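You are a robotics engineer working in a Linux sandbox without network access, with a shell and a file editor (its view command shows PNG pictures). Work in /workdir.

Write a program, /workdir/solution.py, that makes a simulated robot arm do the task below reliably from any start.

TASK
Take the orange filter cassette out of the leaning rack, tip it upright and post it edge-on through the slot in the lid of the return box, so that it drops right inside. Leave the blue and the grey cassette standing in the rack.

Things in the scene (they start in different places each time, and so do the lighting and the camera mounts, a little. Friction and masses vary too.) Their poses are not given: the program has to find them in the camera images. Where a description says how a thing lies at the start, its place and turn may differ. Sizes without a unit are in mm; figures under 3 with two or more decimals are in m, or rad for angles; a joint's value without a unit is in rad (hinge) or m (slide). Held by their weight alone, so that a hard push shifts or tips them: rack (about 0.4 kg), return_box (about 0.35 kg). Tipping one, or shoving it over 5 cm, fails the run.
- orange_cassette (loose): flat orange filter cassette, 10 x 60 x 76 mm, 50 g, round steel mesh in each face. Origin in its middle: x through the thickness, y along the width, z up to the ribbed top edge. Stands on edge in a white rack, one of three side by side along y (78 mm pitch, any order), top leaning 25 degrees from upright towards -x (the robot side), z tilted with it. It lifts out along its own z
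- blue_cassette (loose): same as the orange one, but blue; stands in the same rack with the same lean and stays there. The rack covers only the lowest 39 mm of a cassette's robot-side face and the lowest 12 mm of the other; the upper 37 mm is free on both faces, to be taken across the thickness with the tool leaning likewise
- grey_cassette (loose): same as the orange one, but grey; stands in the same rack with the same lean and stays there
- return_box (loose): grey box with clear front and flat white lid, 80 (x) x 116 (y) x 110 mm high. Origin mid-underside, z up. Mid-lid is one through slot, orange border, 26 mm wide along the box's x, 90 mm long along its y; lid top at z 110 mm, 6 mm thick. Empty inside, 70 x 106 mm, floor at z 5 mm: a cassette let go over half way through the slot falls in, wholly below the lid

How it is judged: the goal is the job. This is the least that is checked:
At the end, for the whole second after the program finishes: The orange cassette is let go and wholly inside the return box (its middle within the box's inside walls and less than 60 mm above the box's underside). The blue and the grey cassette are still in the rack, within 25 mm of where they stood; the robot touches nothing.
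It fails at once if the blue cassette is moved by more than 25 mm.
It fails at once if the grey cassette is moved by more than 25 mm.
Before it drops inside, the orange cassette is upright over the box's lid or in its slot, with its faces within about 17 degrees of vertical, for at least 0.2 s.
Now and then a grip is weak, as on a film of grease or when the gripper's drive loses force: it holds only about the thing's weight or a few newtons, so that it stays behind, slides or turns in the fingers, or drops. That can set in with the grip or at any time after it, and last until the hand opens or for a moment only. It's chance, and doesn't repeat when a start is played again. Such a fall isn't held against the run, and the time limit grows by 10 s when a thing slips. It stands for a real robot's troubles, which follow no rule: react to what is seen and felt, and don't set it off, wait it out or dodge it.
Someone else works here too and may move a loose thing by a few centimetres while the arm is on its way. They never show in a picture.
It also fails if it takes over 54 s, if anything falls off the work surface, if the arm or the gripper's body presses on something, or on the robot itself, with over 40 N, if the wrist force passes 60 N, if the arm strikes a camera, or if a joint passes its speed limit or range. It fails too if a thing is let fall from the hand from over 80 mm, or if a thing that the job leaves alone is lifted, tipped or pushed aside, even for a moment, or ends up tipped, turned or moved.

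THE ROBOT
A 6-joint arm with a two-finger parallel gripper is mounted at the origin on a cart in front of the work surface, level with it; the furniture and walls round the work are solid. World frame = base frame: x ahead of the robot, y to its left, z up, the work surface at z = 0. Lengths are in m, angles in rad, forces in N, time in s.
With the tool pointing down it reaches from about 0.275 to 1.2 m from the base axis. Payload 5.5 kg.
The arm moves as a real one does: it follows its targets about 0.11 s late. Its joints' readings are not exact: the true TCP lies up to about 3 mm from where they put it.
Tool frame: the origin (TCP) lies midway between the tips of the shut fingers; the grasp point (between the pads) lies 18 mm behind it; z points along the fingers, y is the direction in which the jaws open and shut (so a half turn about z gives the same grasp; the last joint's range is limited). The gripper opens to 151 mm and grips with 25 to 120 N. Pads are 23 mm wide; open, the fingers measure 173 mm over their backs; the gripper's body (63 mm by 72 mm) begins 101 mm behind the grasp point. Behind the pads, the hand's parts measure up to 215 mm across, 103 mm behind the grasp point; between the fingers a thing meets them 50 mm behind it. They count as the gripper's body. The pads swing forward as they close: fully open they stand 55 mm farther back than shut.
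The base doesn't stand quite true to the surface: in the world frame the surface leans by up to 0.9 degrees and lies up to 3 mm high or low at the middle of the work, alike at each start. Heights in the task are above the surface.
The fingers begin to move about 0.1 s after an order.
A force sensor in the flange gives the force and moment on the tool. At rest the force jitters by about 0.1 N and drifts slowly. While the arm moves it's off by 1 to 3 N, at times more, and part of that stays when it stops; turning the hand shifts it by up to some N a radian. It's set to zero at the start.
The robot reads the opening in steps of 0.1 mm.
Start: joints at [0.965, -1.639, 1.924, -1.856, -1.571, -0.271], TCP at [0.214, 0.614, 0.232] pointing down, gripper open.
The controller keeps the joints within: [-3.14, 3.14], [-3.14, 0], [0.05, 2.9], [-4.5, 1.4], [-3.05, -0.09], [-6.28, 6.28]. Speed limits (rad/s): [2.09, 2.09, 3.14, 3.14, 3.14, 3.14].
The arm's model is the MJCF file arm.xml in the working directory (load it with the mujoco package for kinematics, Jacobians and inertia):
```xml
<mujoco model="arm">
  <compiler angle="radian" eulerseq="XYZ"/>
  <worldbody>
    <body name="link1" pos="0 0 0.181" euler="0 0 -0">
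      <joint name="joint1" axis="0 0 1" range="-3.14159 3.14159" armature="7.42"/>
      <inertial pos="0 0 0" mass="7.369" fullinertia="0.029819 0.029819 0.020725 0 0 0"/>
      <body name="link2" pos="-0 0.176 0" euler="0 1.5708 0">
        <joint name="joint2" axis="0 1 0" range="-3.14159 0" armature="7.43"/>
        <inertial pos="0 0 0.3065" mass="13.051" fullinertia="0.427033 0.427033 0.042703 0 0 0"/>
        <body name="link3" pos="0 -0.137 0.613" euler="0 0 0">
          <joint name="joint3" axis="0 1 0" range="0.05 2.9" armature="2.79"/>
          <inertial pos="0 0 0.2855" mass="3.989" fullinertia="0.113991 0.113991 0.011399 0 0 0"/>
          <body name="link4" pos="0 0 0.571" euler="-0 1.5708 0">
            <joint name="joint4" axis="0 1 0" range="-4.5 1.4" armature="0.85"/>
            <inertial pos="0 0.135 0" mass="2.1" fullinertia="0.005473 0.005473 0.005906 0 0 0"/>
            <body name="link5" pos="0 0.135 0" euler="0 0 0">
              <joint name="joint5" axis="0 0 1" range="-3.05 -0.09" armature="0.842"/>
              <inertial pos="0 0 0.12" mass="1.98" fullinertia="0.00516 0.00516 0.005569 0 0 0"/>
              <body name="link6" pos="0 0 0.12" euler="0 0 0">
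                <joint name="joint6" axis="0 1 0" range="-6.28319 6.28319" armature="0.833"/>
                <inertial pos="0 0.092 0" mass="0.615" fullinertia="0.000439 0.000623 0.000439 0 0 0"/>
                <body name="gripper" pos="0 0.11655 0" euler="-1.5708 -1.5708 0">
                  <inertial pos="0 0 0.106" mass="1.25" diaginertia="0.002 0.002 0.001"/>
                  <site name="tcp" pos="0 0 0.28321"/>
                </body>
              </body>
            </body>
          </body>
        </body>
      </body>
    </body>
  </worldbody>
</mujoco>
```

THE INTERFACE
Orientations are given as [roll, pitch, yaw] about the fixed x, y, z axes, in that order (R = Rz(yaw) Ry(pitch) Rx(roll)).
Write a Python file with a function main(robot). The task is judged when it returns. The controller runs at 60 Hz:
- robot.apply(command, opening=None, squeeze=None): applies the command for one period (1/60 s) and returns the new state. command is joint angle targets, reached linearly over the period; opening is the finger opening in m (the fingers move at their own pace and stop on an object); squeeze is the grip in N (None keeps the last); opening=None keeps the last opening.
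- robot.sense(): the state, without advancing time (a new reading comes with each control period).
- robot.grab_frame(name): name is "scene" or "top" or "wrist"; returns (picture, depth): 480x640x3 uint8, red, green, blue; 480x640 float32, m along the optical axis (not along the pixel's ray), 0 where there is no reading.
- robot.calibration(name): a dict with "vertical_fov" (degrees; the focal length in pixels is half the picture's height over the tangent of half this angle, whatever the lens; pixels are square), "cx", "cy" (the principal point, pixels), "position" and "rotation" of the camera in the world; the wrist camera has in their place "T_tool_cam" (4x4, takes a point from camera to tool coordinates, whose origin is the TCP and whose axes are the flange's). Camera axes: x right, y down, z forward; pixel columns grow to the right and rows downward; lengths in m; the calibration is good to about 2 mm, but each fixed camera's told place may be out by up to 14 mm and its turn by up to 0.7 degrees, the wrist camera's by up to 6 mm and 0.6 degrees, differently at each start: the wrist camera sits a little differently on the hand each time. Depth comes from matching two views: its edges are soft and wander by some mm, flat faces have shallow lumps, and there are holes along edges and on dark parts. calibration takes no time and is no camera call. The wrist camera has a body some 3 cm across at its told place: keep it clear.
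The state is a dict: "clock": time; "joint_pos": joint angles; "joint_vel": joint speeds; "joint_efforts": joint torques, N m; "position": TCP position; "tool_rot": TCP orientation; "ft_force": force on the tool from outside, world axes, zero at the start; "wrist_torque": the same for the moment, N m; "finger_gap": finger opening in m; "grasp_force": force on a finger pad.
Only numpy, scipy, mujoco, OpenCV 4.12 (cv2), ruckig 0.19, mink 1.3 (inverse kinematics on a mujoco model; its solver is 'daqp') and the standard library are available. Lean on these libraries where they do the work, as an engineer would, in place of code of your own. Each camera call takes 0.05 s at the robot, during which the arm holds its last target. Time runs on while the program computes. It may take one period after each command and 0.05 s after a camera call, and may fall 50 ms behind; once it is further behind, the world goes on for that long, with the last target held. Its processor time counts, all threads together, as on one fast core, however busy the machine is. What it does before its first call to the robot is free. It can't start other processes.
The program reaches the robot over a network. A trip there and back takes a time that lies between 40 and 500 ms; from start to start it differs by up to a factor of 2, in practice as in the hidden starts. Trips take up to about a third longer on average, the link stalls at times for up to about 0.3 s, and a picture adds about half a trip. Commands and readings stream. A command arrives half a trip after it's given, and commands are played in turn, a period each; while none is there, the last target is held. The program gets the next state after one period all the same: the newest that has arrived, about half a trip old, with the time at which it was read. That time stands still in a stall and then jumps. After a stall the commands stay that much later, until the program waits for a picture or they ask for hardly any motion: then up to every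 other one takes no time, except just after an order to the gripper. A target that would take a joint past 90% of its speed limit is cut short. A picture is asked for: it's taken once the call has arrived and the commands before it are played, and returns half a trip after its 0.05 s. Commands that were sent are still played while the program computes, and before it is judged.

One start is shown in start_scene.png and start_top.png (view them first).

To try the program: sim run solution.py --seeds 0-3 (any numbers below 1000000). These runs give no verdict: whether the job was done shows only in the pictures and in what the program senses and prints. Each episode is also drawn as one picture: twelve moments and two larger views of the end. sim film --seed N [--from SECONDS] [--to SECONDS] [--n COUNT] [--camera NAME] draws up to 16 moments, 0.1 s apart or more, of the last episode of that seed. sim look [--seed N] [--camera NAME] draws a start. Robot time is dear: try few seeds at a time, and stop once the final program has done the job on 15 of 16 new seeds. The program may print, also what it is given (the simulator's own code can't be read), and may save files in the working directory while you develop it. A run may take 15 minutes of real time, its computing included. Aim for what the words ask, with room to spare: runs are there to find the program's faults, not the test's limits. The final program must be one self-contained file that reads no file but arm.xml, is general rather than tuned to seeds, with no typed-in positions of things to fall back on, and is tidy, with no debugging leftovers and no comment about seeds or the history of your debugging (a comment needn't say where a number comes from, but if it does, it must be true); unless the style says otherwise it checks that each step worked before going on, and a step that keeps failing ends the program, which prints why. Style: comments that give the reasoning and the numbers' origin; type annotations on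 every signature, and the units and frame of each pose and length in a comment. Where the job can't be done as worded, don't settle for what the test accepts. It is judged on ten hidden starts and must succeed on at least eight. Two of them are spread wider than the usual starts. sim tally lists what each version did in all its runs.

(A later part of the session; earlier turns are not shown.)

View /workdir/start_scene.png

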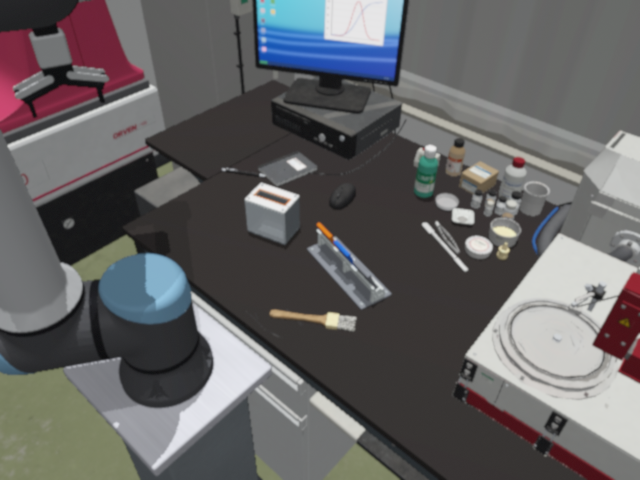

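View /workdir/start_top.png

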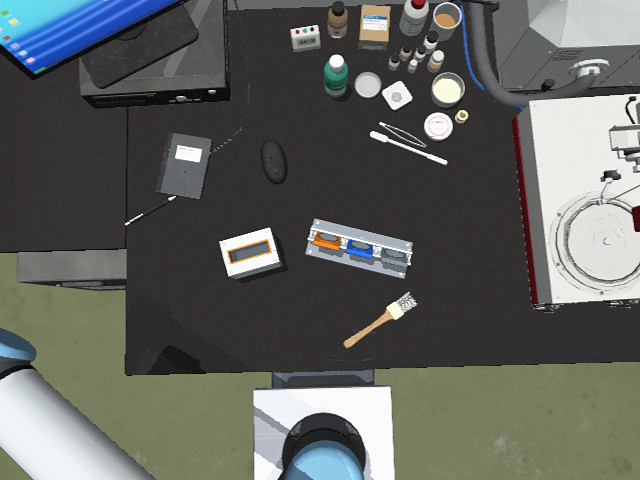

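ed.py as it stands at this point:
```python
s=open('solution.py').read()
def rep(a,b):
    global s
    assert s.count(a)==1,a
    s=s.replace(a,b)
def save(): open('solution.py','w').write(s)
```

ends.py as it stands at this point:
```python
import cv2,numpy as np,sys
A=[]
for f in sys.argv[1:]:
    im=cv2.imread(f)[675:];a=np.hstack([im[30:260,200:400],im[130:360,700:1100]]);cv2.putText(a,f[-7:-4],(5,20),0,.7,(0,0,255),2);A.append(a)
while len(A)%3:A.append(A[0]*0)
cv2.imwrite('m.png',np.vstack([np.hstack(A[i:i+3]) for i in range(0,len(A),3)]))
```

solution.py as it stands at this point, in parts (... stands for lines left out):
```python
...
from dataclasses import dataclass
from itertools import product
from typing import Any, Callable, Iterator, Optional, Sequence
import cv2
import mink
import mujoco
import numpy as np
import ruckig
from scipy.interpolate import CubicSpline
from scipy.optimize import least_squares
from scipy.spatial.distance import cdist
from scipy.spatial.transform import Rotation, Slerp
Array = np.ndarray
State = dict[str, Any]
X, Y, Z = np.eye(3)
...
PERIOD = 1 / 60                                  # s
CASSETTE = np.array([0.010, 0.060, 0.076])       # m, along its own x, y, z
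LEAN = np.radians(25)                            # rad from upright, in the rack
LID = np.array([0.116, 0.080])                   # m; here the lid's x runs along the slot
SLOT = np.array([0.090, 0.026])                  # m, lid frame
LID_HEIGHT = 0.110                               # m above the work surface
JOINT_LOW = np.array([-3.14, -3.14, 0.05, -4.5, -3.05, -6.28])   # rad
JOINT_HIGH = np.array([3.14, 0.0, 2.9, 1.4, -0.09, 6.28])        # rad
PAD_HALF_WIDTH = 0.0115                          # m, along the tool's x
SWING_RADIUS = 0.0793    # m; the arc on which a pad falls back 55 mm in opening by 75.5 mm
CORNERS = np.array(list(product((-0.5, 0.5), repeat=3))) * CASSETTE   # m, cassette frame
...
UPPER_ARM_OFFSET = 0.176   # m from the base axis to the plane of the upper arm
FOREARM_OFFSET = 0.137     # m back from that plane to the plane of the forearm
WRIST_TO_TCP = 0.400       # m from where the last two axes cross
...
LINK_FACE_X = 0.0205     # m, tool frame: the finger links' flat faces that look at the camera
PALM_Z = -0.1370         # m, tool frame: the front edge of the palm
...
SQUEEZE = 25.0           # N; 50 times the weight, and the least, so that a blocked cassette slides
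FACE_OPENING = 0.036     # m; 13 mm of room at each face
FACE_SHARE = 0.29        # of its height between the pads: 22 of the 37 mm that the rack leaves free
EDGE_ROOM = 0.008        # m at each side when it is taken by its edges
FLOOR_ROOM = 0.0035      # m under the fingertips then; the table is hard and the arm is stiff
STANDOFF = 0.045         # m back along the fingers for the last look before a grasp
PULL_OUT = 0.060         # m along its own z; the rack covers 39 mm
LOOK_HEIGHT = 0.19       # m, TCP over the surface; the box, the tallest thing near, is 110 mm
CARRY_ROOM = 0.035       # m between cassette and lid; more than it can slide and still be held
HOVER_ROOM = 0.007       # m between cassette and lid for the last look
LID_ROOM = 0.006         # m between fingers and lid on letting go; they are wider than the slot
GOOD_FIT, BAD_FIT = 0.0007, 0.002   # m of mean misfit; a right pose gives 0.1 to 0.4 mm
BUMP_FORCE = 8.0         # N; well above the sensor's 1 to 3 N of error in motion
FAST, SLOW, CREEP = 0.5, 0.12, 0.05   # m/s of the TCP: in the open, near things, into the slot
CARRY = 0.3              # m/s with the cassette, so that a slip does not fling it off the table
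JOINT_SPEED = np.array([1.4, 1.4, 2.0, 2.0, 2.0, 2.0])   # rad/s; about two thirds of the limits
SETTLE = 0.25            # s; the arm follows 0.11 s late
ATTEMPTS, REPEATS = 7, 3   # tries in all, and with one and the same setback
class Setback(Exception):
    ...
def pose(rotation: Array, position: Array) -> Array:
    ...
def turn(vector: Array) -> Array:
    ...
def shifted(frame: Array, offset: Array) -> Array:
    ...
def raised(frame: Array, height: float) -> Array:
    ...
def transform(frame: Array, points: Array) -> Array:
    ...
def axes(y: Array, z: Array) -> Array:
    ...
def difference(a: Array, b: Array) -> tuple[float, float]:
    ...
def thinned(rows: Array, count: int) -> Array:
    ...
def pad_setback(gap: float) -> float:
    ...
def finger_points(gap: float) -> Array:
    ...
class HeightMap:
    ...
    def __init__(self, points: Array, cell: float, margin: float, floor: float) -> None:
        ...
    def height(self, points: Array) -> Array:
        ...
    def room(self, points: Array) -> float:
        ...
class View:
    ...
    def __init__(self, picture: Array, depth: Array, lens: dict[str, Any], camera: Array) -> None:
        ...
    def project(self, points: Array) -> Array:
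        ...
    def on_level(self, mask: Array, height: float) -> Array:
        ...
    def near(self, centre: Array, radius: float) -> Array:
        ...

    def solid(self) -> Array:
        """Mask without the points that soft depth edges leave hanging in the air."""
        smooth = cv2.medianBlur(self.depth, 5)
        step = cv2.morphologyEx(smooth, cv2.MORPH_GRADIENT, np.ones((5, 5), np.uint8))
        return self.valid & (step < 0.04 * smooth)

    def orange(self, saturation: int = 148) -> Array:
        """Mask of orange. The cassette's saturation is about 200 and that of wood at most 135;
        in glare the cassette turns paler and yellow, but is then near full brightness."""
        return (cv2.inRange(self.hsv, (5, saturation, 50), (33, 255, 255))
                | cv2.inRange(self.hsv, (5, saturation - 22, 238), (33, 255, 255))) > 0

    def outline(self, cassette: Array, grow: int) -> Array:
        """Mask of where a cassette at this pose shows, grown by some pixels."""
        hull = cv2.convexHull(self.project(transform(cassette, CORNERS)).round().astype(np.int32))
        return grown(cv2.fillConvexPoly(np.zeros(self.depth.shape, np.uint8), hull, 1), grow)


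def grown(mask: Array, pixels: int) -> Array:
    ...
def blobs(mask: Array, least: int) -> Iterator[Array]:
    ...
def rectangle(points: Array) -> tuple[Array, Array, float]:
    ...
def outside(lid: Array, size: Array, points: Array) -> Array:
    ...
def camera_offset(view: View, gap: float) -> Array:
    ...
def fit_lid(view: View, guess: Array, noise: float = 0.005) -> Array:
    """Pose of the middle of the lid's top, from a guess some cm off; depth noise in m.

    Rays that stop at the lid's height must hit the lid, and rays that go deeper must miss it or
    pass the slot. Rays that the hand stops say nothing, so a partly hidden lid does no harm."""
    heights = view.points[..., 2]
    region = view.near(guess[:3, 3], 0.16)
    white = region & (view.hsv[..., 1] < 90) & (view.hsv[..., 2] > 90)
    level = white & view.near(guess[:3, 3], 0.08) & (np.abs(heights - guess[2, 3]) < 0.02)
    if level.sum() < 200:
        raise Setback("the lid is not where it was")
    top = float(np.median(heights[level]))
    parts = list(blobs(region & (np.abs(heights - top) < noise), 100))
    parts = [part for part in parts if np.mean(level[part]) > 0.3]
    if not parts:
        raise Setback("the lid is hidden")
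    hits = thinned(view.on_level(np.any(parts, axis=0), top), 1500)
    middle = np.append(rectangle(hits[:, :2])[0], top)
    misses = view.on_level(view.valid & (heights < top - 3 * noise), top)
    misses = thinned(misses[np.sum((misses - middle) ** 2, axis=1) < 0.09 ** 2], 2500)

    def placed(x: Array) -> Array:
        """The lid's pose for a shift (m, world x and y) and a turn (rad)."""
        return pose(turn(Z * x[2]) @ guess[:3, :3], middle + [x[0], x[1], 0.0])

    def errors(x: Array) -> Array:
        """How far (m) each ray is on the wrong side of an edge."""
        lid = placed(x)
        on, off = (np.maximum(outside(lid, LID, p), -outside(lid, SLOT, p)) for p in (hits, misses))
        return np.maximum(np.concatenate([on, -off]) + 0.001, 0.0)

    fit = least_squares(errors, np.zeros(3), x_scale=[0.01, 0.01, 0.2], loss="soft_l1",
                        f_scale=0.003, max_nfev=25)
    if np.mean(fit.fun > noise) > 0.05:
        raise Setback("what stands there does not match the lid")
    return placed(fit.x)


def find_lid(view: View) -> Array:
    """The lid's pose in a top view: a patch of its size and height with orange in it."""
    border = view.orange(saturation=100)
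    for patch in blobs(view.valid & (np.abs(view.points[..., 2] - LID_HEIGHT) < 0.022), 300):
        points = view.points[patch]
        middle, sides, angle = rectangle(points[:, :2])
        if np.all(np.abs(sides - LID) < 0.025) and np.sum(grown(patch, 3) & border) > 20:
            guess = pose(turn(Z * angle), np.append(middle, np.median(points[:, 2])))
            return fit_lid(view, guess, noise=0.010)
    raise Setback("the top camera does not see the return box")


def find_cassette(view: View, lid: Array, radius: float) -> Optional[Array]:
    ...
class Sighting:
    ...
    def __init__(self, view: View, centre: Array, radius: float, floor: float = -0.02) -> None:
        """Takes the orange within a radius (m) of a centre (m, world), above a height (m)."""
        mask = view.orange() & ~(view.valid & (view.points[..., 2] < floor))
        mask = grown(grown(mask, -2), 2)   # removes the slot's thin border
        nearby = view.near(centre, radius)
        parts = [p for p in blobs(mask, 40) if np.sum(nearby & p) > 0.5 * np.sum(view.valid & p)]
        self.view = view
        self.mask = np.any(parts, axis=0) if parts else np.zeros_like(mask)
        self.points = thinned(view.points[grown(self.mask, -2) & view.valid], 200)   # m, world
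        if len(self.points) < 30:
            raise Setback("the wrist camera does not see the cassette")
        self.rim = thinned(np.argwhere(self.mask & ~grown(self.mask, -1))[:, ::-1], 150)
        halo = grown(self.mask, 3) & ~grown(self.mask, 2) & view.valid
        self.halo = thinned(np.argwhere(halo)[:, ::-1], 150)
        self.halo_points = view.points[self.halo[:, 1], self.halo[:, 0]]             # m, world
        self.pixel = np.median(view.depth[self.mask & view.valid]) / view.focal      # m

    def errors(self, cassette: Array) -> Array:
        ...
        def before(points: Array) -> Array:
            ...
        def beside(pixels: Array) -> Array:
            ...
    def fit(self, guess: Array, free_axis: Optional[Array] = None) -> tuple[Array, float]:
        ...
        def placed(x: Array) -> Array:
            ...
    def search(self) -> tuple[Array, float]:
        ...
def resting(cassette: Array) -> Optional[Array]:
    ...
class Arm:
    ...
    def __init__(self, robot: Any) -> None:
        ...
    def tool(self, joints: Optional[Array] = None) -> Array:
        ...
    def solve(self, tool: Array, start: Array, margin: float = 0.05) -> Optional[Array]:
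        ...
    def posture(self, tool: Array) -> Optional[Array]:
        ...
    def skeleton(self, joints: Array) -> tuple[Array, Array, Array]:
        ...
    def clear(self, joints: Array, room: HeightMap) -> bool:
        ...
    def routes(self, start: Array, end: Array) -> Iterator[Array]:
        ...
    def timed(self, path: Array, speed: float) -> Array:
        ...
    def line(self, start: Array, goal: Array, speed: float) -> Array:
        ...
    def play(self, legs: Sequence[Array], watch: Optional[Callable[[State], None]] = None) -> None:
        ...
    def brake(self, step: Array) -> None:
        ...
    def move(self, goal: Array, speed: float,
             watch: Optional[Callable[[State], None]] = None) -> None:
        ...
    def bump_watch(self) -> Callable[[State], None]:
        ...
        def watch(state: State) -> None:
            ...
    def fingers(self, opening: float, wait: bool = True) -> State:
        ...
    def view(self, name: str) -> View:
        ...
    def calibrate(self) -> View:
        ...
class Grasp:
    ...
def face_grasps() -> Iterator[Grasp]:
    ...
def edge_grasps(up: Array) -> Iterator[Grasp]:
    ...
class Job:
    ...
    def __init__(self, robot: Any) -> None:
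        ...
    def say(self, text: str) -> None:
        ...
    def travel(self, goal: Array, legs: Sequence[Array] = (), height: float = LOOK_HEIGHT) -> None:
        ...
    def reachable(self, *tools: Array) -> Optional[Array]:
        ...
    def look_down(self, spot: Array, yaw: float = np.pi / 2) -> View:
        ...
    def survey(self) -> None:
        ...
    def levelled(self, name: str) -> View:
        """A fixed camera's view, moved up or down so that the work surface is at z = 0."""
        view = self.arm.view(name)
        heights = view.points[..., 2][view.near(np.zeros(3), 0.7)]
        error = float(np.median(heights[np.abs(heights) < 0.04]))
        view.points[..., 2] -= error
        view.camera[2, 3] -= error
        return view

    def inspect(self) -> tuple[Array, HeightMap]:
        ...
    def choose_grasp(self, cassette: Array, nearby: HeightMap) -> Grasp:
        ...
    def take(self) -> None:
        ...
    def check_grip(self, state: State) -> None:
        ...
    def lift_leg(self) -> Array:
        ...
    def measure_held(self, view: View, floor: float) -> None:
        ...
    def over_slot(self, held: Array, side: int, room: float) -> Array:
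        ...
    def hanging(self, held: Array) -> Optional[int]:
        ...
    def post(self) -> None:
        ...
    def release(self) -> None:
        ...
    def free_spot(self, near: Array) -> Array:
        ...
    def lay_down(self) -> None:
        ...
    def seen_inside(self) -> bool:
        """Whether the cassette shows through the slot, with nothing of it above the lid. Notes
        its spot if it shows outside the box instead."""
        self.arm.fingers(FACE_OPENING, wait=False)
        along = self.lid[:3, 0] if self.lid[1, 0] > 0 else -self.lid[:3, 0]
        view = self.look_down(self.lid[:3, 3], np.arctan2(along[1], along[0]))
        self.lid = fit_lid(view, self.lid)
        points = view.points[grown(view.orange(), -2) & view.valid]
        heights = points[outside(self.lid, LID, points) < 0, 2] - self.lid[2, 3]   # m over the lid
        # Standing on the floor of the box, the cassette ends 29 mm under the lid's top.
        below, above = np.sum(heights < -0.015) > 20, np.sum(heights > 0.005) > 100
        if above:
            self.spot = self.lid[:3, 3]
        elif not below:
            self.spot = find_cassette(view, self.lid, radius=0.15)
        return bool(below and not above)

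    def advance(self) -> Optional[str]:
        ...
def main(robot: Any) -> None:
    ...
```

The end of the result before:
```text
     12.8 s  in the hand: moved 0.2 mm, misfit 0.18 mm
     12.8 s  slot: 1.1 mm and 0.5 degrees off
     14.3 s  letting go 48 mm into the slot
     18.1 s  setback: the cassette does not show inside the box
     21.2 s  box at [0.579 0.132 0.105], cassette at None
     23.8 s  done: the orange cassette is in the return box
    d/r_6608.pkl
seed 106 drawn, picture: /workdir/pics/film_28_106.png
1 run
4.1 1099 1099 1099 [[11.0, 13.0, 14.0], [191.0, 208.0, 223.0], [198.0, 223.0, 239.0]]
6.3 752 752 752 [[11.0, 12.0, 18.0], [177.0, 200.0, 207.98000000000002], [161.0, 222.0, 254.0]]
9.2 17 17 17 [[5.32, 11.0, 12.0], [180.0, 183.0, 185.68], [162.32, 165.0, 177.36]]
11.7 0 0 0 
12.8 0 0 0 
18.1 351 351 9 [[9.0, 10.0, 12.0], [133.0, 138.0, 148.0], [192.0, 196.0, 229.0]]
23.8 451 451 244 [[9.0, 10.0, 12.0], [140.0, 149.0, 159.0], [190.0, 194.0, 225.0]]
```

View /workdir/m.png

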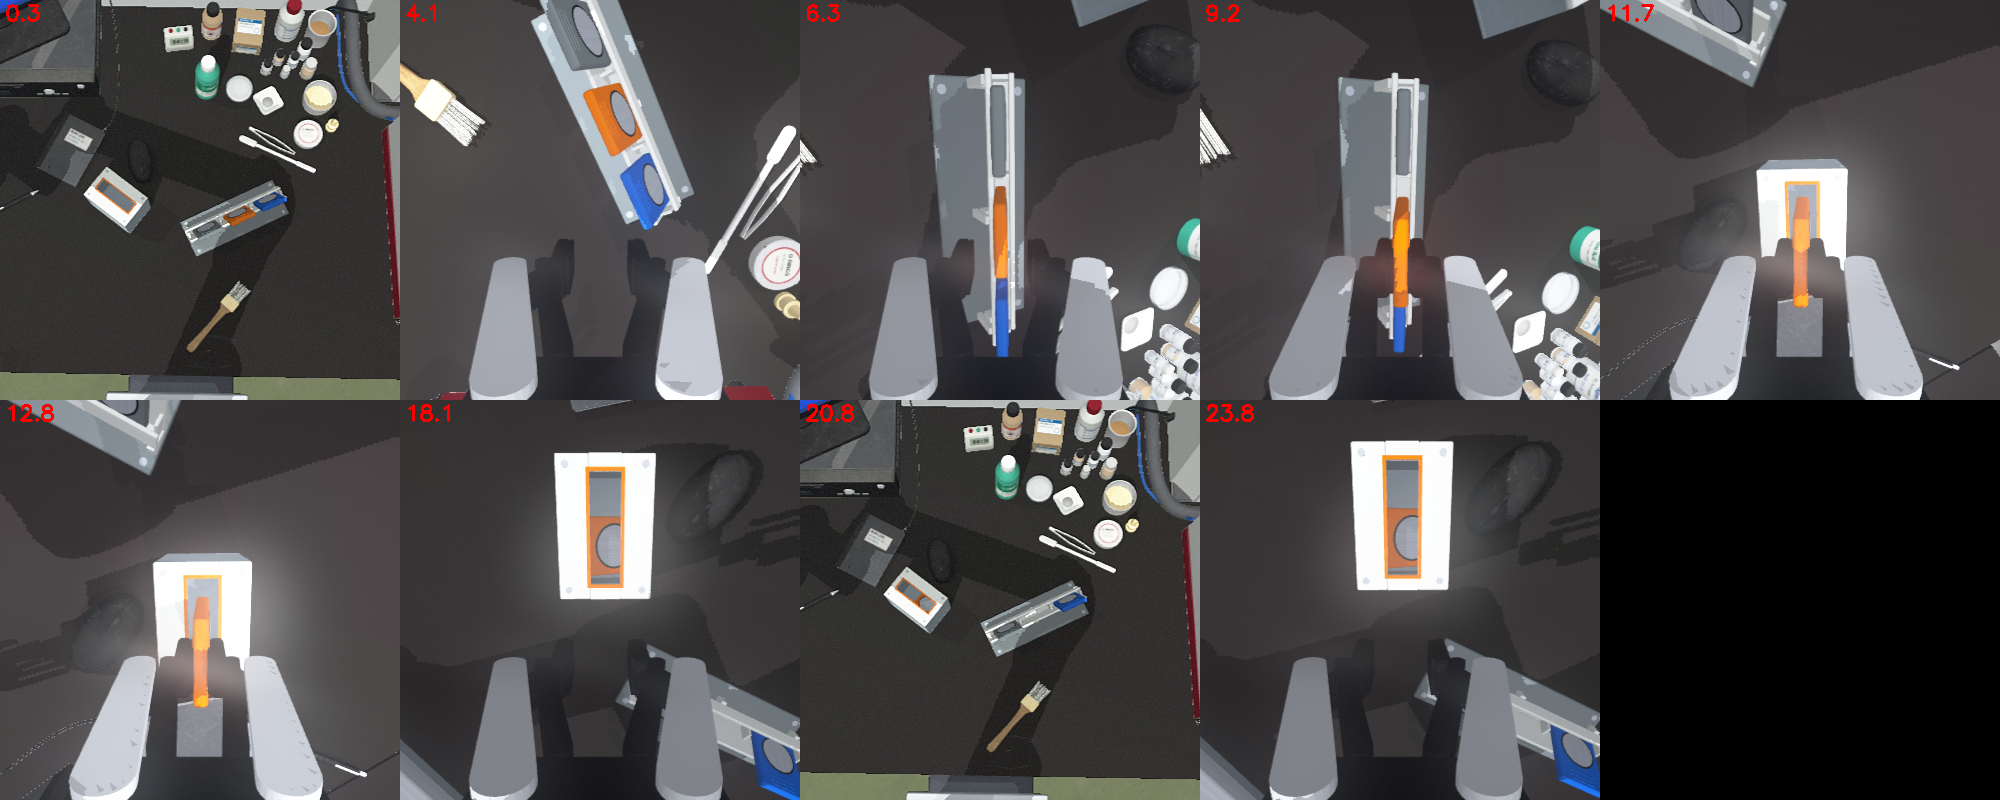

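```bash
cd /workdir; cp solution.py old.py; python - <<'E'
from ed import *
import ed
def between(a,b):
    i=ed.s.index(a); return ed.s[i:ed.s.index(b,i)]
rep(between("    def orange(self","    def outline("),'''    def orange(self) -> Array:
        """Mask of strong orange. The cassette's saturation is about 200 and that of wood at most
        135; overexposed, the cassette turns paler and yellow, but is then near full brightness."""
        return (cv2.inRange(self.hsv, (5, 148, 50), (33, 255, 255))
                | cv2.inRange(self.hsv, (5, 126, 238), (33, 255, 255))) > 0

    def pale_orange(self) -> Array:
        """Mask that adds orange washed out by the white lid's glare. It takes in wood as well, so
        it serves only where none lies."""
        return self.orange() | (cv2.inRange(self.hsv, (5, 85, 150), (33, 255, 255)) > 0)

''')
rep("view.orange(saturation=100)","view.pale_orange()")
rep('''        mask = view.orange() & ~(view.valid & (view.points[..., 2] < floor))
''','''        heights = view.points[..., 2]
        mask = view.orange() | (view.pale_orange() & view.valid & (heights > 0.04))   # off the table
        mask &= ~(view.valid & (heights < floor))
'''.replace("   # off the table",""))
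rep("view.points[grown(view.orange(), -2) & view.valid]","view.points[grown(view.pale_orange(), -2) & view.valid]")
rep("        along = self.lid[:3, 0] if self.lid[1, 0] > 0 else -self.lid[:3, 0]\n","        along = self.lid[:3, 0] * np.copysign(1, self.lid[:3, 0] @ self.arm.tool()[:3, 0])\n")
save()
E
cat > t1.py <<'E'
import pickle,glob,numpy as np,cv2
import solution as N, old as O
from solution import *
for g in (0,.25,.45):
  res={'old':[],'new':[]}
  for fn in sorted(glob.glob('d/r_*.pkl')):
    l,st=pickle.load(open(fn,'rb'))
    W=[(f,c,s) for n,f,c,s in l if n=='wrist']
    off=camera_offset(View(*W[0][0],W[0][1],W[0][1]['T_tool_cam']),.036)
    for f,c,s in W:
        if not(.005<s['finger_gap']<.012 and s['position'][2]>.16): continue
        T=pose(Rotation.from_euler('xyz',s['tool_rot']).as_matrix(),s['position']);cam=T@shifted(c['T_tool_cam'],-off)
        E=T@pose(np.array([[0,1,0],[1,0,0],[0,0,-1.]]),[0,0,.016])
        im=(f[0]*(1-g)+255*g*cv2.GaussianBlur((f[0].min(2)>225).astype('f4'),(0,0),25)[...,None]**.3).clip(0,255).astype('u1') if g else f[0]
        for k,M in(('old',O),('new',N)):
            try: C,m=M.Sighting(M.View(im,f[1],c,cam),E[:3,3],.07,.118).fit(E,T[:3,1]);res[k].append((difference(C,E)[0]*1e3,np.degrees(difference(C,E)[1]),m*1e3))
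            except M.Setback: res[k].append((99,99,99))
  for k,r in res.items(): r=np.array(r);print(g,k,len(r),'unseen',(r[:,0]==99).sum(),'median',np.median(r,0).round(2),'sorted d',np.sort(r[:,0])[-7:].round(1))
E
python t1.py; awk 'length>100{print FILENAME": "FNR}' solution.py
```

```text
0 old 22 unseen 0 median [0.77 0.71 0.22] sorted d [2.  2.1 2.3 2.3 9.  9.2 9.3]
0 new 22 unseen 0 median [0.74 0.68 0.23] sorted d [2.  2.2 2.2 2.3 9.  9.1 9.3]
0.25 old 22 unseen 0 median [0.86 0.85 0.19] sorted d [ 2.2  2.3  8.1  9.   9.1  9.3 11.9]
0.25 new 22 unseen 0 median [0.75 0.86 0.2 ] sorted d [1.6 1.9 2.2 2.3 9.1 9.1 9.4]
0.45 old 22 unseen 0 median [1.2  0.85 0.17] sorted d [ 2.3  4.6  8.5  9.1  9.3 18.8 19.4]
0.45 new 22 unseen 0 median [0.73 0.82 0.18] sorted d [1.5 1.8 2.2 2.3 9.1 9.2 9.3]
```

```bash
cd /workdir; (cat solution.py tail_rec.py tail_drop.py; echo "PLAN={31742:100,22766:190}") > dev.py; sim run dev.py --seeds 6,10
```

```text
seed 6: ran (30.93 s, 0.28 s of it while the program computed)
  peaks (forces smoothed over 0.04 s; joint_speed as a share of its limit): {'wrist_N': 6.27, 'joint_speed': 0.61}
  printed:
      0.5 s  box at [0.482 0.347 0.107], cassette at [ 0.542 -0.12   0.076]
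    wrist camera corrected by [-0.  -2.   4.6] mm
      3.8 s  cassette at [ 0.551 -0.123  0.058], faces 25 degrees from vertical, misfit 0.15 mm
      5.6 s  last look: 1.9 mm and 0.6 degrees off, misfit 0.26 mm
      7.1 s  gap 8.4 mm, grip 25 N
      8.3 s  in the hand: moved 0.7 mm, misfit 0.24 mm
    DROP at [0.541 0.152 0.2  ]
     11.0 s  setback: the cassette slipped out of the fingers
     13.2 s  box at [0.481 0.349 0.107], cassette at [0.547 0.108 0.009]
     15.9 s  cassette at [0.552 0.121 0.008], faces 90 degrees from vertical, misfit 0.20 mm
     18.1 s  last look: 4.0 mm and 0.5 degrees off, misfit 0.15 mm
     19.5 s  gap 58.1 mm, grip 26 N
     20.8 s  in the hand: moved 2.4 mm, misfit 0.17 mm
     24.2 s  in the hand: moved 1.5 mm, misfit 0.15 mm
     24.2 s  slot: 21.9 mm and 1.6 degrees off
     25.2 s  in the hand: moved 0.4 mm, misfit 0.14 mm
     25.2 s  slot: 0.8 mm and 0.3 degrees off
     26.8 s  letting go 46 mm into the slot
     29.5 s  done: the orange cassette is in the return box
    d/x_22766.pkl
seed 10: ran (48.38 s, 0.39 s of it while the program computed)
  peaks (forces smoothed over 0.04 s; joint_speed as a share of its limit): {'wrist_N': 5.8, 'joint_speed': 0.63}
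  printed:
      0.6 s  box at [0.506 0.33  0.111], cassette at [ 0.498 -0.27   0.066]
    wrist camera corrected by [ 3.9  3.3 -2.8] mm
      4.2 s  cassette at [ 0.506 -0.283  0.056], faces 25 degrees from vertical, misfit 0.15 mm
      6.2 s  last look: 1.6 mm and 0.9 degrees off, misfit 0.22 mm
      7.8 s  gap 8.5 mm, grip 25 N
      9.1 s  in the hand: moved 0.8 mm, misfit 0.21 mm
    DROP at [ 0.475 -0.27   0.128]
     10.3 s  setback: the cassette slipped out of the fingers
     13.9 s  box at [0.507 0.33  0.111], cassette at [ 0.454 -0.247  0.007]
     17.4 s  cassette at [ 0.442 -0.256  0.006], faces 85 degrees from vertical, misfit 0.22 mm
     20.1 s  last look: 2.2 mm and 0.4 degrees off, misfit 0.17 mm
     21.6 s  gap 58.8 mm, grip 26 N
     27.3 s  in the hand: moved 0.9 mm, misfit 0.17 mm
     28.5 s  laid the cassette down in the open
     31.8 s  cassette at [ 0.322 -0.297  0.003], faces 90 degrees from vertical, misfit 0.26 mm
     34.6 s  last look: 4.2 mm and 0.0 degrees off, misfit 0.20 mm
     36.0 s  gap 58.2 mm, grip 26 N
     37.3 s  in the hand: moved 1.4 mm, misfit 0.23 mm
     41.5 s  in the hand: moved 0.4 mm, misfit 0.19 mm
     41.5 s  slot: 27.9 mm and 0.5 degrees off
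     42.5 s  in the hand: moved 0.7 mm, misfit 0.15 mm
     42.5 s  slot: 2.5 mm and 0.4 degrees off
     44.0 s  letting go 43 mm into the slot
     46.9 s  done: the orange cassette is in the return box
    d/x_31742.pkl
seed 6 drawn, picture: /workdir/pics/film_30_6.png
seed 10 drawn, picture: /workdir/pics/film_30_10.png
2 run
```

```bash
cd /workdir; md5sum solution.py; sim run solution.py --seeds 200-207 > f1.log; grep -E "^seed [0-9]+:|peaks|setback|done|stopping|giving|Error|Warn|letting|moved ([3-9]|[0-9][0-9])\.|grip" f1.log; python ends.py $(grep -o '/workdir/pics/film.*png' f1.log)
```

View /workdir/m.png

```text
fd09d14c491f891acb7715beb8a48091  solution.py
seed 200: ran (17.37 s, 0.24 s of it while the program computed)
  peaks (forces smoothed over 0.04 s; joint_speed as a share of its limit): {'wrist_N': 6.62, 'joint_speed': 0.38}
      7.1 s  gap 8.5 mm, grip 25 N
     13.9 s  letting go 48 mm into the slot
     16.0 s  done: the orange cassette is in the return box
seed 201: ran (17.83 s, 0.26 s of it while the program computed)
  peaks (forces smoothed over 0.04 s; joint_speed as a share of its limit): {'wrist_N': 6.79, 'joint_speed': 0.44}
      7.6 s  gap 8.5 mm, grip 25 N
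     14.2 s  letting go 49 mm into the slot
     16.4 s  done: the orange cassette is in the return box
seed 202: ran (25.15 s, 0.25 s of it while the program computed)
  peaks (forces smoothed over 0.04 s; joint_speed as a share of its limit): {'wrist_N': 7.35, 'joint_speed': 0.39}
      7.8 s  gap 8.5 mm, grip 25 N
      8.5 s  setback: the cassette slipped out of the fingers
     14.2 s  gap 8.5 mm, grip 25 N
     15.6 s  in the hand: moved 3.2 mm, misfit 0.21 mm
     21.5 s  letting go 51 mm into the slot
     23.8 s  done: the orange cassette is in the return box
seed 203: ran (20.02 s, 0.12 s of it while the program computed)
  peaks (forces smoothed over 0.04 s; joint_speed as a share of its limit): {'wrist_N': 5.93, 'joint_speed': 0.37}; upsets: ['return_box was moved 23 mm at 13.3 s']
      7.7 s  gap 8.5 mm, grip 25 N
     16.4 s  letting go 48 mm into the slot
     18.6 s  done: the orange cassette is in the return box
seed 204: ran (16.22 s, 0.13 s of it while the program computed)
  peaks (forces smoothed over 0.04 s; joint_speed as a share of its limit): {'wrist_N': 6.73, 'joint_speed': 0.44}
      6.8 s  gap 8.5 mm, grip 25 N
     12.8 s  letting go 48 mm into the slot
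     14.9 s  done: the orange cassette is in the return box
seed 205: ran (18.87 s, 0.17 s of it while the program computed)
  peaks (forces smoothed over 0.04 s; joint_speed as a share of its limit): {'wrist_N': 6.74, 'joint_speed': 0.37}; upsets: ['return_box was moved 21 mm at 11.5 s']
      7.8 s  gap 8.4 mm, grip 25 N
     15.0 s  letting go 49 mm into the slot
     17.5 s  done: the orange cassette is in the return box
seed 206: ran (18.62 s, 0.13 s of it while the program computed)
  peaks (forces smoothed over 0.04 s; joint_speed as a share of its limit): {'wrist_N': 4.89, 'joint_speed': 0.41}; upsets: ['return_box was moved 22 mm at 12.0 s']
      7.4 s  gap 8.5 mm, grip 26 N
     15.0 s  letting go 48 mm into the slot
     17.2 s  done: the orange cassette is in the return box
seed 207: ran (16.79 s, 0.18 s of it while the program computed)
  peaks (forces smoothed over 0.04 s; joint_speed as a share of its limit): {'wrist_N': 5.12, 'joint_speed': 0.38}; upsets: ['return_box was moved 16 mm at 2.1 s']
      7.1 s  gap 8.5 mm, grip 25 N
     13.3 s  letting go 48 mm into the slot
     15.4 s  done: the orange cassette is in the return box
```

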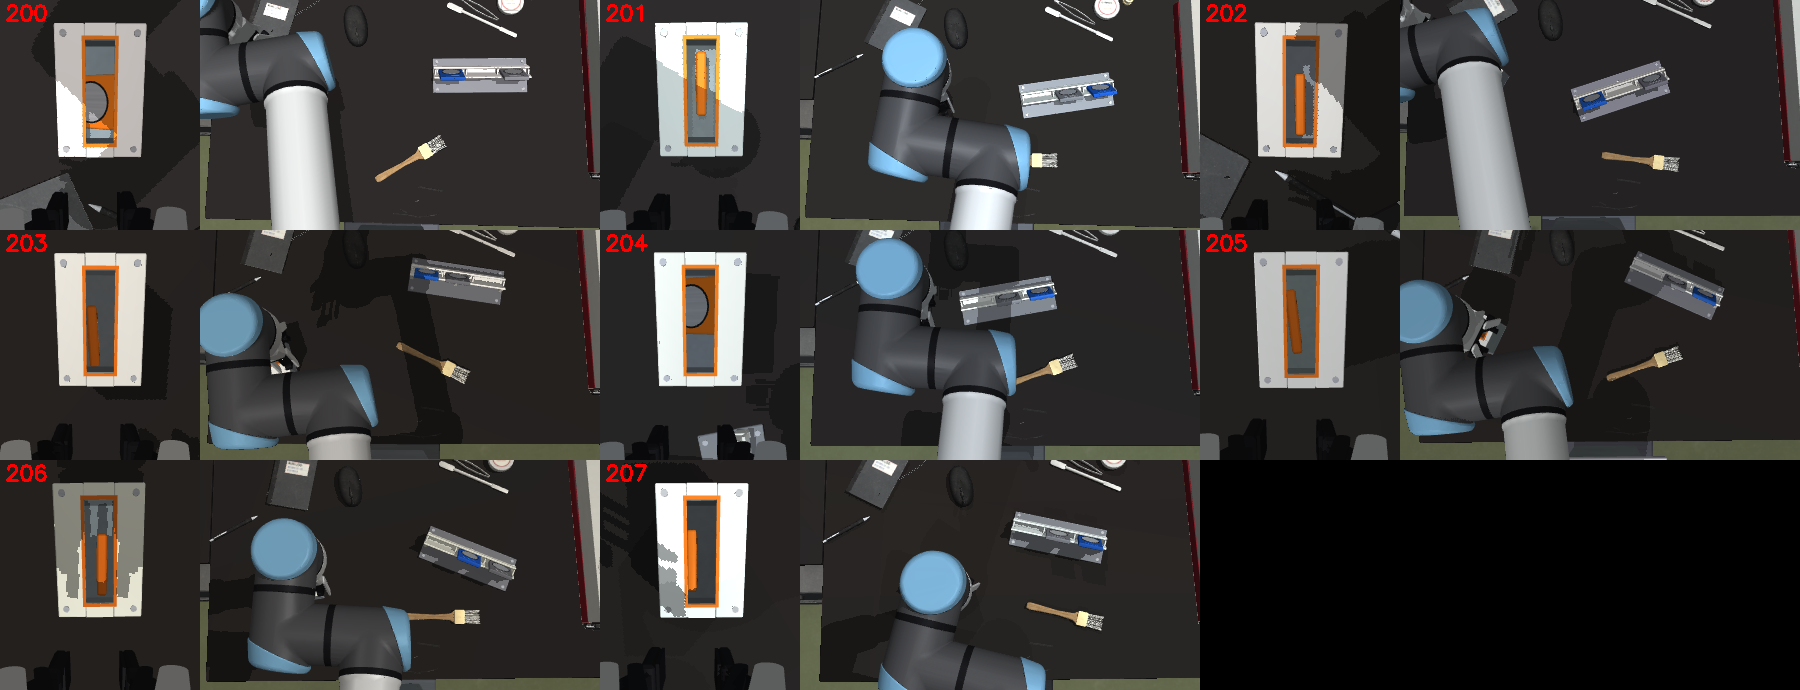

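```bash
cd /workdir; sim run solution.py --seeds 208-215 > f2.log; grep -E "^seed [0-9]+:|peaks|setback|done|stopping|giving|Error|Warn|letting|moved ([3-9]|[0-9][0-9])\.|grip" f2.log; python ends.py $(grep -o '/workdir/pics/film.*png' f2.log)
```

View /workdir/m.png

```text
seed 208: ran (18.02 s, 0.19 s of it while the program computed)
  peaks (forces smoothed over 0.04 s; joint_speed as a share of its limit): {'wrist_N': 4.65, 'joint_speed': 0.47}
      7.5 s  gap 8.5 mm, grip 26 N
     14.5 s  letting go 48 mm into the slot
     16.6 s  done: the orange cassette is in the return box
seed 209: ran (17.59 s, 0.22 s of it while the program computed)
  peaks (forces smoothed over 0.04 s; joint_speed as a share of its limit): {'wrist_N': 5.93, 'joint_speed': 0.37}
      7.5 s  gap 8.5 mm, grip 25 N
     13.9 s  letting go 51 mm into the slot
     16.2 s  done: the orange cassette is in the return box
seed 210: ran (18.97 s, 0.19 s of it while the program computed)
  peaks (forces smoothed over 0.04 s; joint_speed as a share of its limit): {'wrist_N': 5.23, 'joint_speed': 0.41}; upsets: ['return_box was moved 23 mm at 11.9 s']
      7.9 s  gap 8.4 mm, grip 25 N
     15.4 s  letting go 48 mm into the slot
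     17.6 s  done: the orange cassette is in the return box
seed 211: ran (17.01 s, 0.12 s of it while the program computed)
  peaks (forces smoothed over 0.04 s; joint_speed as a share of its limit): {'wrist_N': 6.62, 'joint_speed': 0.38}; upsets: ['return_box was moved 22 mm at 10.1 s']
      7.0 s  gap 8.5 mm, grip 25 N
     13.5 s  letting go 48 mm into the slot
     15.6 s  done: the orange cassette is in the return box
seed 212: ran (18.69 s, 0.17 s of it while the program computed)
  peaks (forces smoothed over 0.04 s; joint_speed as a share of its limit): {'wrist_N': 6.11, 'joint_speed': 0.36}
      8.0 s  gap 8.5 mm, grip 25 N
     12.2 s  in the hand: moved 4.5 mm, misfit 0.24 mm
     14.9 s  letting go 51 mm into the slot
     17.3 s  done: the orange cassette is in the return box
seed 213: ran (18.29 s, 0.18 s of it while the program computed)
  peaks (forces smoothed over 0.04 s; joint_speed as a share of its limit): {'wrist_N': 4.97, 'joint_speed': 0.37}
      7.7 s  gap 8.4 mm, grip 26 N
     14.7 s  letting go 48 mm into the slot
     16.9 s  done: the orange cassette is in the return box
seed 214: ran (29.82 s, 0.51 s of it while the program computed)
  peaks (forces smoothed over 0.04 s; joint_speed as a share of its limit): {'wrist_N': 6.03, 'joint_speed': 0.57}; upsets: ['return_box was moved 24 mm at 2.1 s']
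      4.7 s  setback: the orange patch does not match the cassette
     14.2 s  setback: the cassette is not as it was
     20.5 s  gap 8.4 mm, grip 26 N
     26.3 s  letting go 49 mm into the slot
     28.4 s  done: the orange cassette is in the return box
seed 215: ran (19.91 s, 0.24 s of it while the program computed)
  peaks (forces smoothed over 0.04 s; joint_speed as a share of its limit): {'wrist_N': 6.54, 'joint_speed': 0.36}; upsets: ['return_box was moved 25 mm at 12.0 s']
      8.0 s  gap 8.5 mm, grip 25 N
     16.2 s  letting go 48 mm into the slot
     18.5 s  done: the orange cassette is in the return box
```

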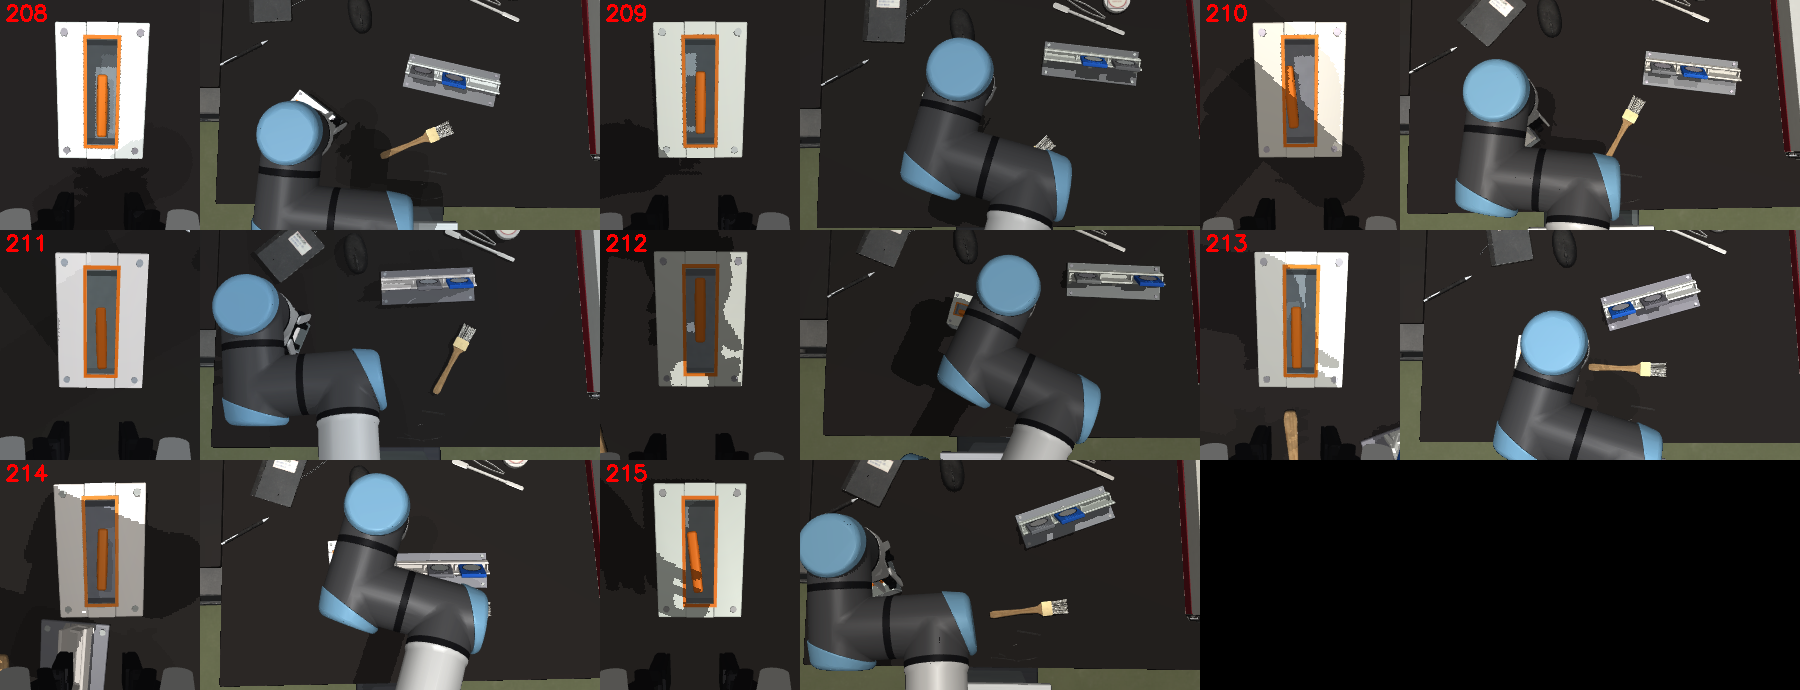

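```bash
cd /workdir; sed -n '/^seed 214:/,/^seed 215:/p' f2.log; sim film --seed 214 --from 3.6 --to 19 --n 12 --camera wrist; cp $(ls -t pics/*.png|head -1) m2.png
```

View /workdir/m2.png

```text
seed 214: ran (29.82 s, 0.51 s of it while the program computed)
  peaks (forces smoothed over 0.04 s; joint_speed as a share of its limit): {'wrist_N': 6.03, 'joint_speed': 0.57}; upsets: ['return_box was moved 24 mm at 2.1 s']
  printed:
      0.5 s  box at [0.474 0.122 0.103], cassette at [ 0.447 -0.022  0.075]
    wrist camera corrected by [-1.5 -2.   0. ] mm
      4.7 s  cassette at [ 0.462 -0.004  0.065], faces 30 degrees from vertical, misfit 3.89 mm
      4.7 s  setback: the orange patch does not match the cassette
      8.0 s  box at [0.488 0.103 0.103], cassette at [ 0.447 -0.022  0.079]
     12.2 s  cassette at [ 0.461 -0.006  0.065], faces 28 degrees from vertical, misfit 1.71 mm
     14.2 s  last look: 4.6 mm and 0.4 degrees off, misfit 2.44 mm
     14.2 s  setback: the cassette is not as it was
     17.0 s  cassette at [ 0.464 -0.017  0.057], faces 25 degrees from vertical, misfit 0.14 mm
     19.0 s  last look: 2.2 mm and 0.0 degrees off, misfit 0.35 mm
     20.5 s  gap 8.4 mm, grip 26 N
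     21.8 s  in the hand: moved 1.0 mm, misfit 0.21 mm
     23.8 s  in the hand: moved 0.2 mm, misfit 0.21 mm
     23.8 s  slot: 24.0 mm and 0.3 degrees off
     24.8 s  in the hand: moved 0.2 mm, misfit 0.22 mm
     24.8 s  slot: 1.0 mm and 1.9 degrees off
     26.3 s  letting go 49 mm into the slot
     28.4 s  done: the orange cassette is in the return box
seed 215: ran (19.91 s, 0.24 s of it while the program computed)
picture: /workdir/pics/part_1_214.png
```

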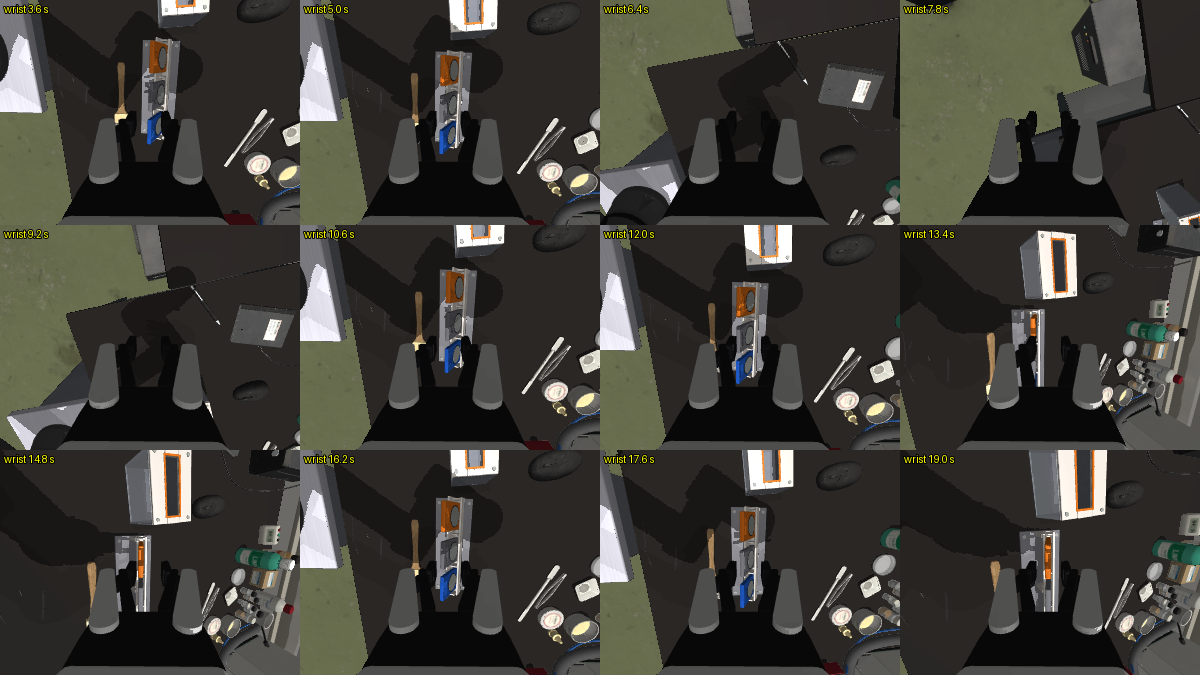

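```bash
cd /workdir; cp solution.py old.py; python - <<'E'
from ed import *
rep('''        mask = grown(grown(mask, -2), 2)   # removes the slot's thin border
''','''        # The slot's border is orange too, but only about 3 mm wide against the cassette's 10:
        # keep what lies close to a place that is at least 3.7 mm from all other colours.
        inset = cv2.distanceTransform(mask.astype(np.uint8), cv2.DIST_L2, 3)   # pixels
        mask = grown(grown(mask, -2), 2) & grown(inset * view.depth / view.focal > 0.0037, 12)
''')
rep("GOOD_FIT, BAD_FIT = 0.0007, 0.002   #","GOOD_FIT, BAD_FIT = 0.0006, 0.0012   #")
save()
E
cat > t2.py <<'E'
import pickle,glob,numpy as np,cv2
import solution as N, old as O
from solution import *
R=[];ring=[]
for fn in sorted(glob.glob('d/[rx]_*.pkl')):
    l,st=pickle.load(open(fn,'rb'))
    for n,f,c,s in l:
        if n!='wrist':continue
        T=pose(Rotation.from_euler('xyz',s['tool_rot']).as_matrix(),s['position']);cam=T@c['T_tool_cam'];v=View(*f,c,cam)
        m=v.pale_orange();ins=cv2.distanceTransform(m.astype('u1'),cv2.DIST_L2,3)*v.depth/v.focal
        z=v.points[...,2]
        if s['finger_gap']>.03:
            r=m&(abs(z-.111)<.008)&(v.points[...,0]<.7)
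            if r.sum()>100: ring.append(ins[r].max()*1e3)
        o=grown(v.orange(),-3)&v.valid&(v.points[...,0]<.7)
        if o.sum()<30: continue
        p=np.median(v.points[o],0);fl=.118 if p[2]>.16 else -.02
        try:
            a=O.Sighting(O.View(*f,c,cam),p,.08,fl);Ca,ma=a.search()
        except O.Setback: continue
        try: b=Sighting(v,p,.08,fl);Cb,mb=b.fit(Ca);Ca,ma=a.fit(Ca)
        except Setback: print('lost',fn,s['clock'],p);continue
        R.append((b.mask.sum()/a.mask.sum(),difference(Ca,Cb)[0]*1e3,ma*1e3,mb*1e3))
        if R[-1][0]<.9 or R[-1][1]>1:print(fn,round(s['clock'],1),p.round(3),np.round(R[-1],2))
print(len(R),np.median(R,0),'ring insets',np.sort(ring).round(1))
E
python t2.py; awk 'length>100{print FILENAME": "FNR}' solution.py;  sim run solution.py --seeds 214
```

```text
d/r_14981.pkl 16.5 [0.449 0.289 0.082] [ 0.86 14.12  0.86  0.25]
d/r_21176.pkl 12.1 [0.432 0.138 0.203] [ 0.94 30.45  0.54  0.14]
d/r_21176.pkl 16.1 [0.43  0.129 0.087] [ 0.77 21.72  1.26  0.19]
d/r_22766.pkl 21.1 [0.49  0.347 0.09 ] [ 0.86 17.62  1.01  0.24]
d/r_6608.pkl 23.8 [0.579 0.149 0.043] [ 0.79 39.07  1.87  1.07]
d/x_14981.pkl 23.5 [0.457 0.282 0.043] [ 0.88 21.56  2.91  1.38]
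d/x_31742.pkl 46.9 [0.521 0.333 0.082] [0.91 1.48 0.47 0.32]
d/x_36964.pkl 26.2 [0.39  0.335 0.069] [ 0.95 14.42  1.15  0.15]
118 [1.         0.         0.18997899 0.18697595] ring insets [1.8 1.9 2.  2.1 2.1 2.1 2.1 2.2 2.2 2.2 2.2 2.2 2.2 2.2 2.3 2.3 2.3 2.3
 2.3 2.4 2.4 2.4 2.4 2.4 2.4 2.5 2.5 3.  3.2 3.2 3.3 3.3 3.3 3.3 3.5 3.7
 4.4]
seed 214: ran (16.53 s, 0.23 s of it while the program computed)
  peaks (forces smoothed over 0.04 s; joint_speed as a share of its limit): {'wrist_N': 4.21, 'joint_speed': 0.5}; upsets: ['return_box was moved 24 mm at 2.1 s']
  printed:
      0.5 s  box at [0.474 0.122 0.103], cassette at [ 0.447 -0.022  0.075]
    wrist camera corrected by [-1.6 -1.9 -0.1] mm
      3.6 s  cassette at [ 0.464 -0.017  0.057], faces 25 degrees from vertical, misfit 0.13 mm
      5.5 s  last look: 2.8 mm and 0.0 degrees off, misfit 0.30 mm
      7.0 s  gap 8.4 mm, grip 26 N
      8.3 s  in the hand: moved 0.6 mm, misfit 0.25 mm
     10.4 s  in the hand: moved 0.3 mm, misfit 0.28 mm
     10.4 s  slot: 33.3 mm and 0.9 degrees off
     11.5 s  in the hand: moved 0.3 mm, misfit 0.24 mm
     11.5 s  slot: 0.5 mm and 0.8 degrees off
     13.0 s  letting go 48 mm into the slot
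     15.2 s  done: the orange cassette is in the return box
seed 214 drawn, picture: /workdir/pics/film_47_214.png
1 run
```

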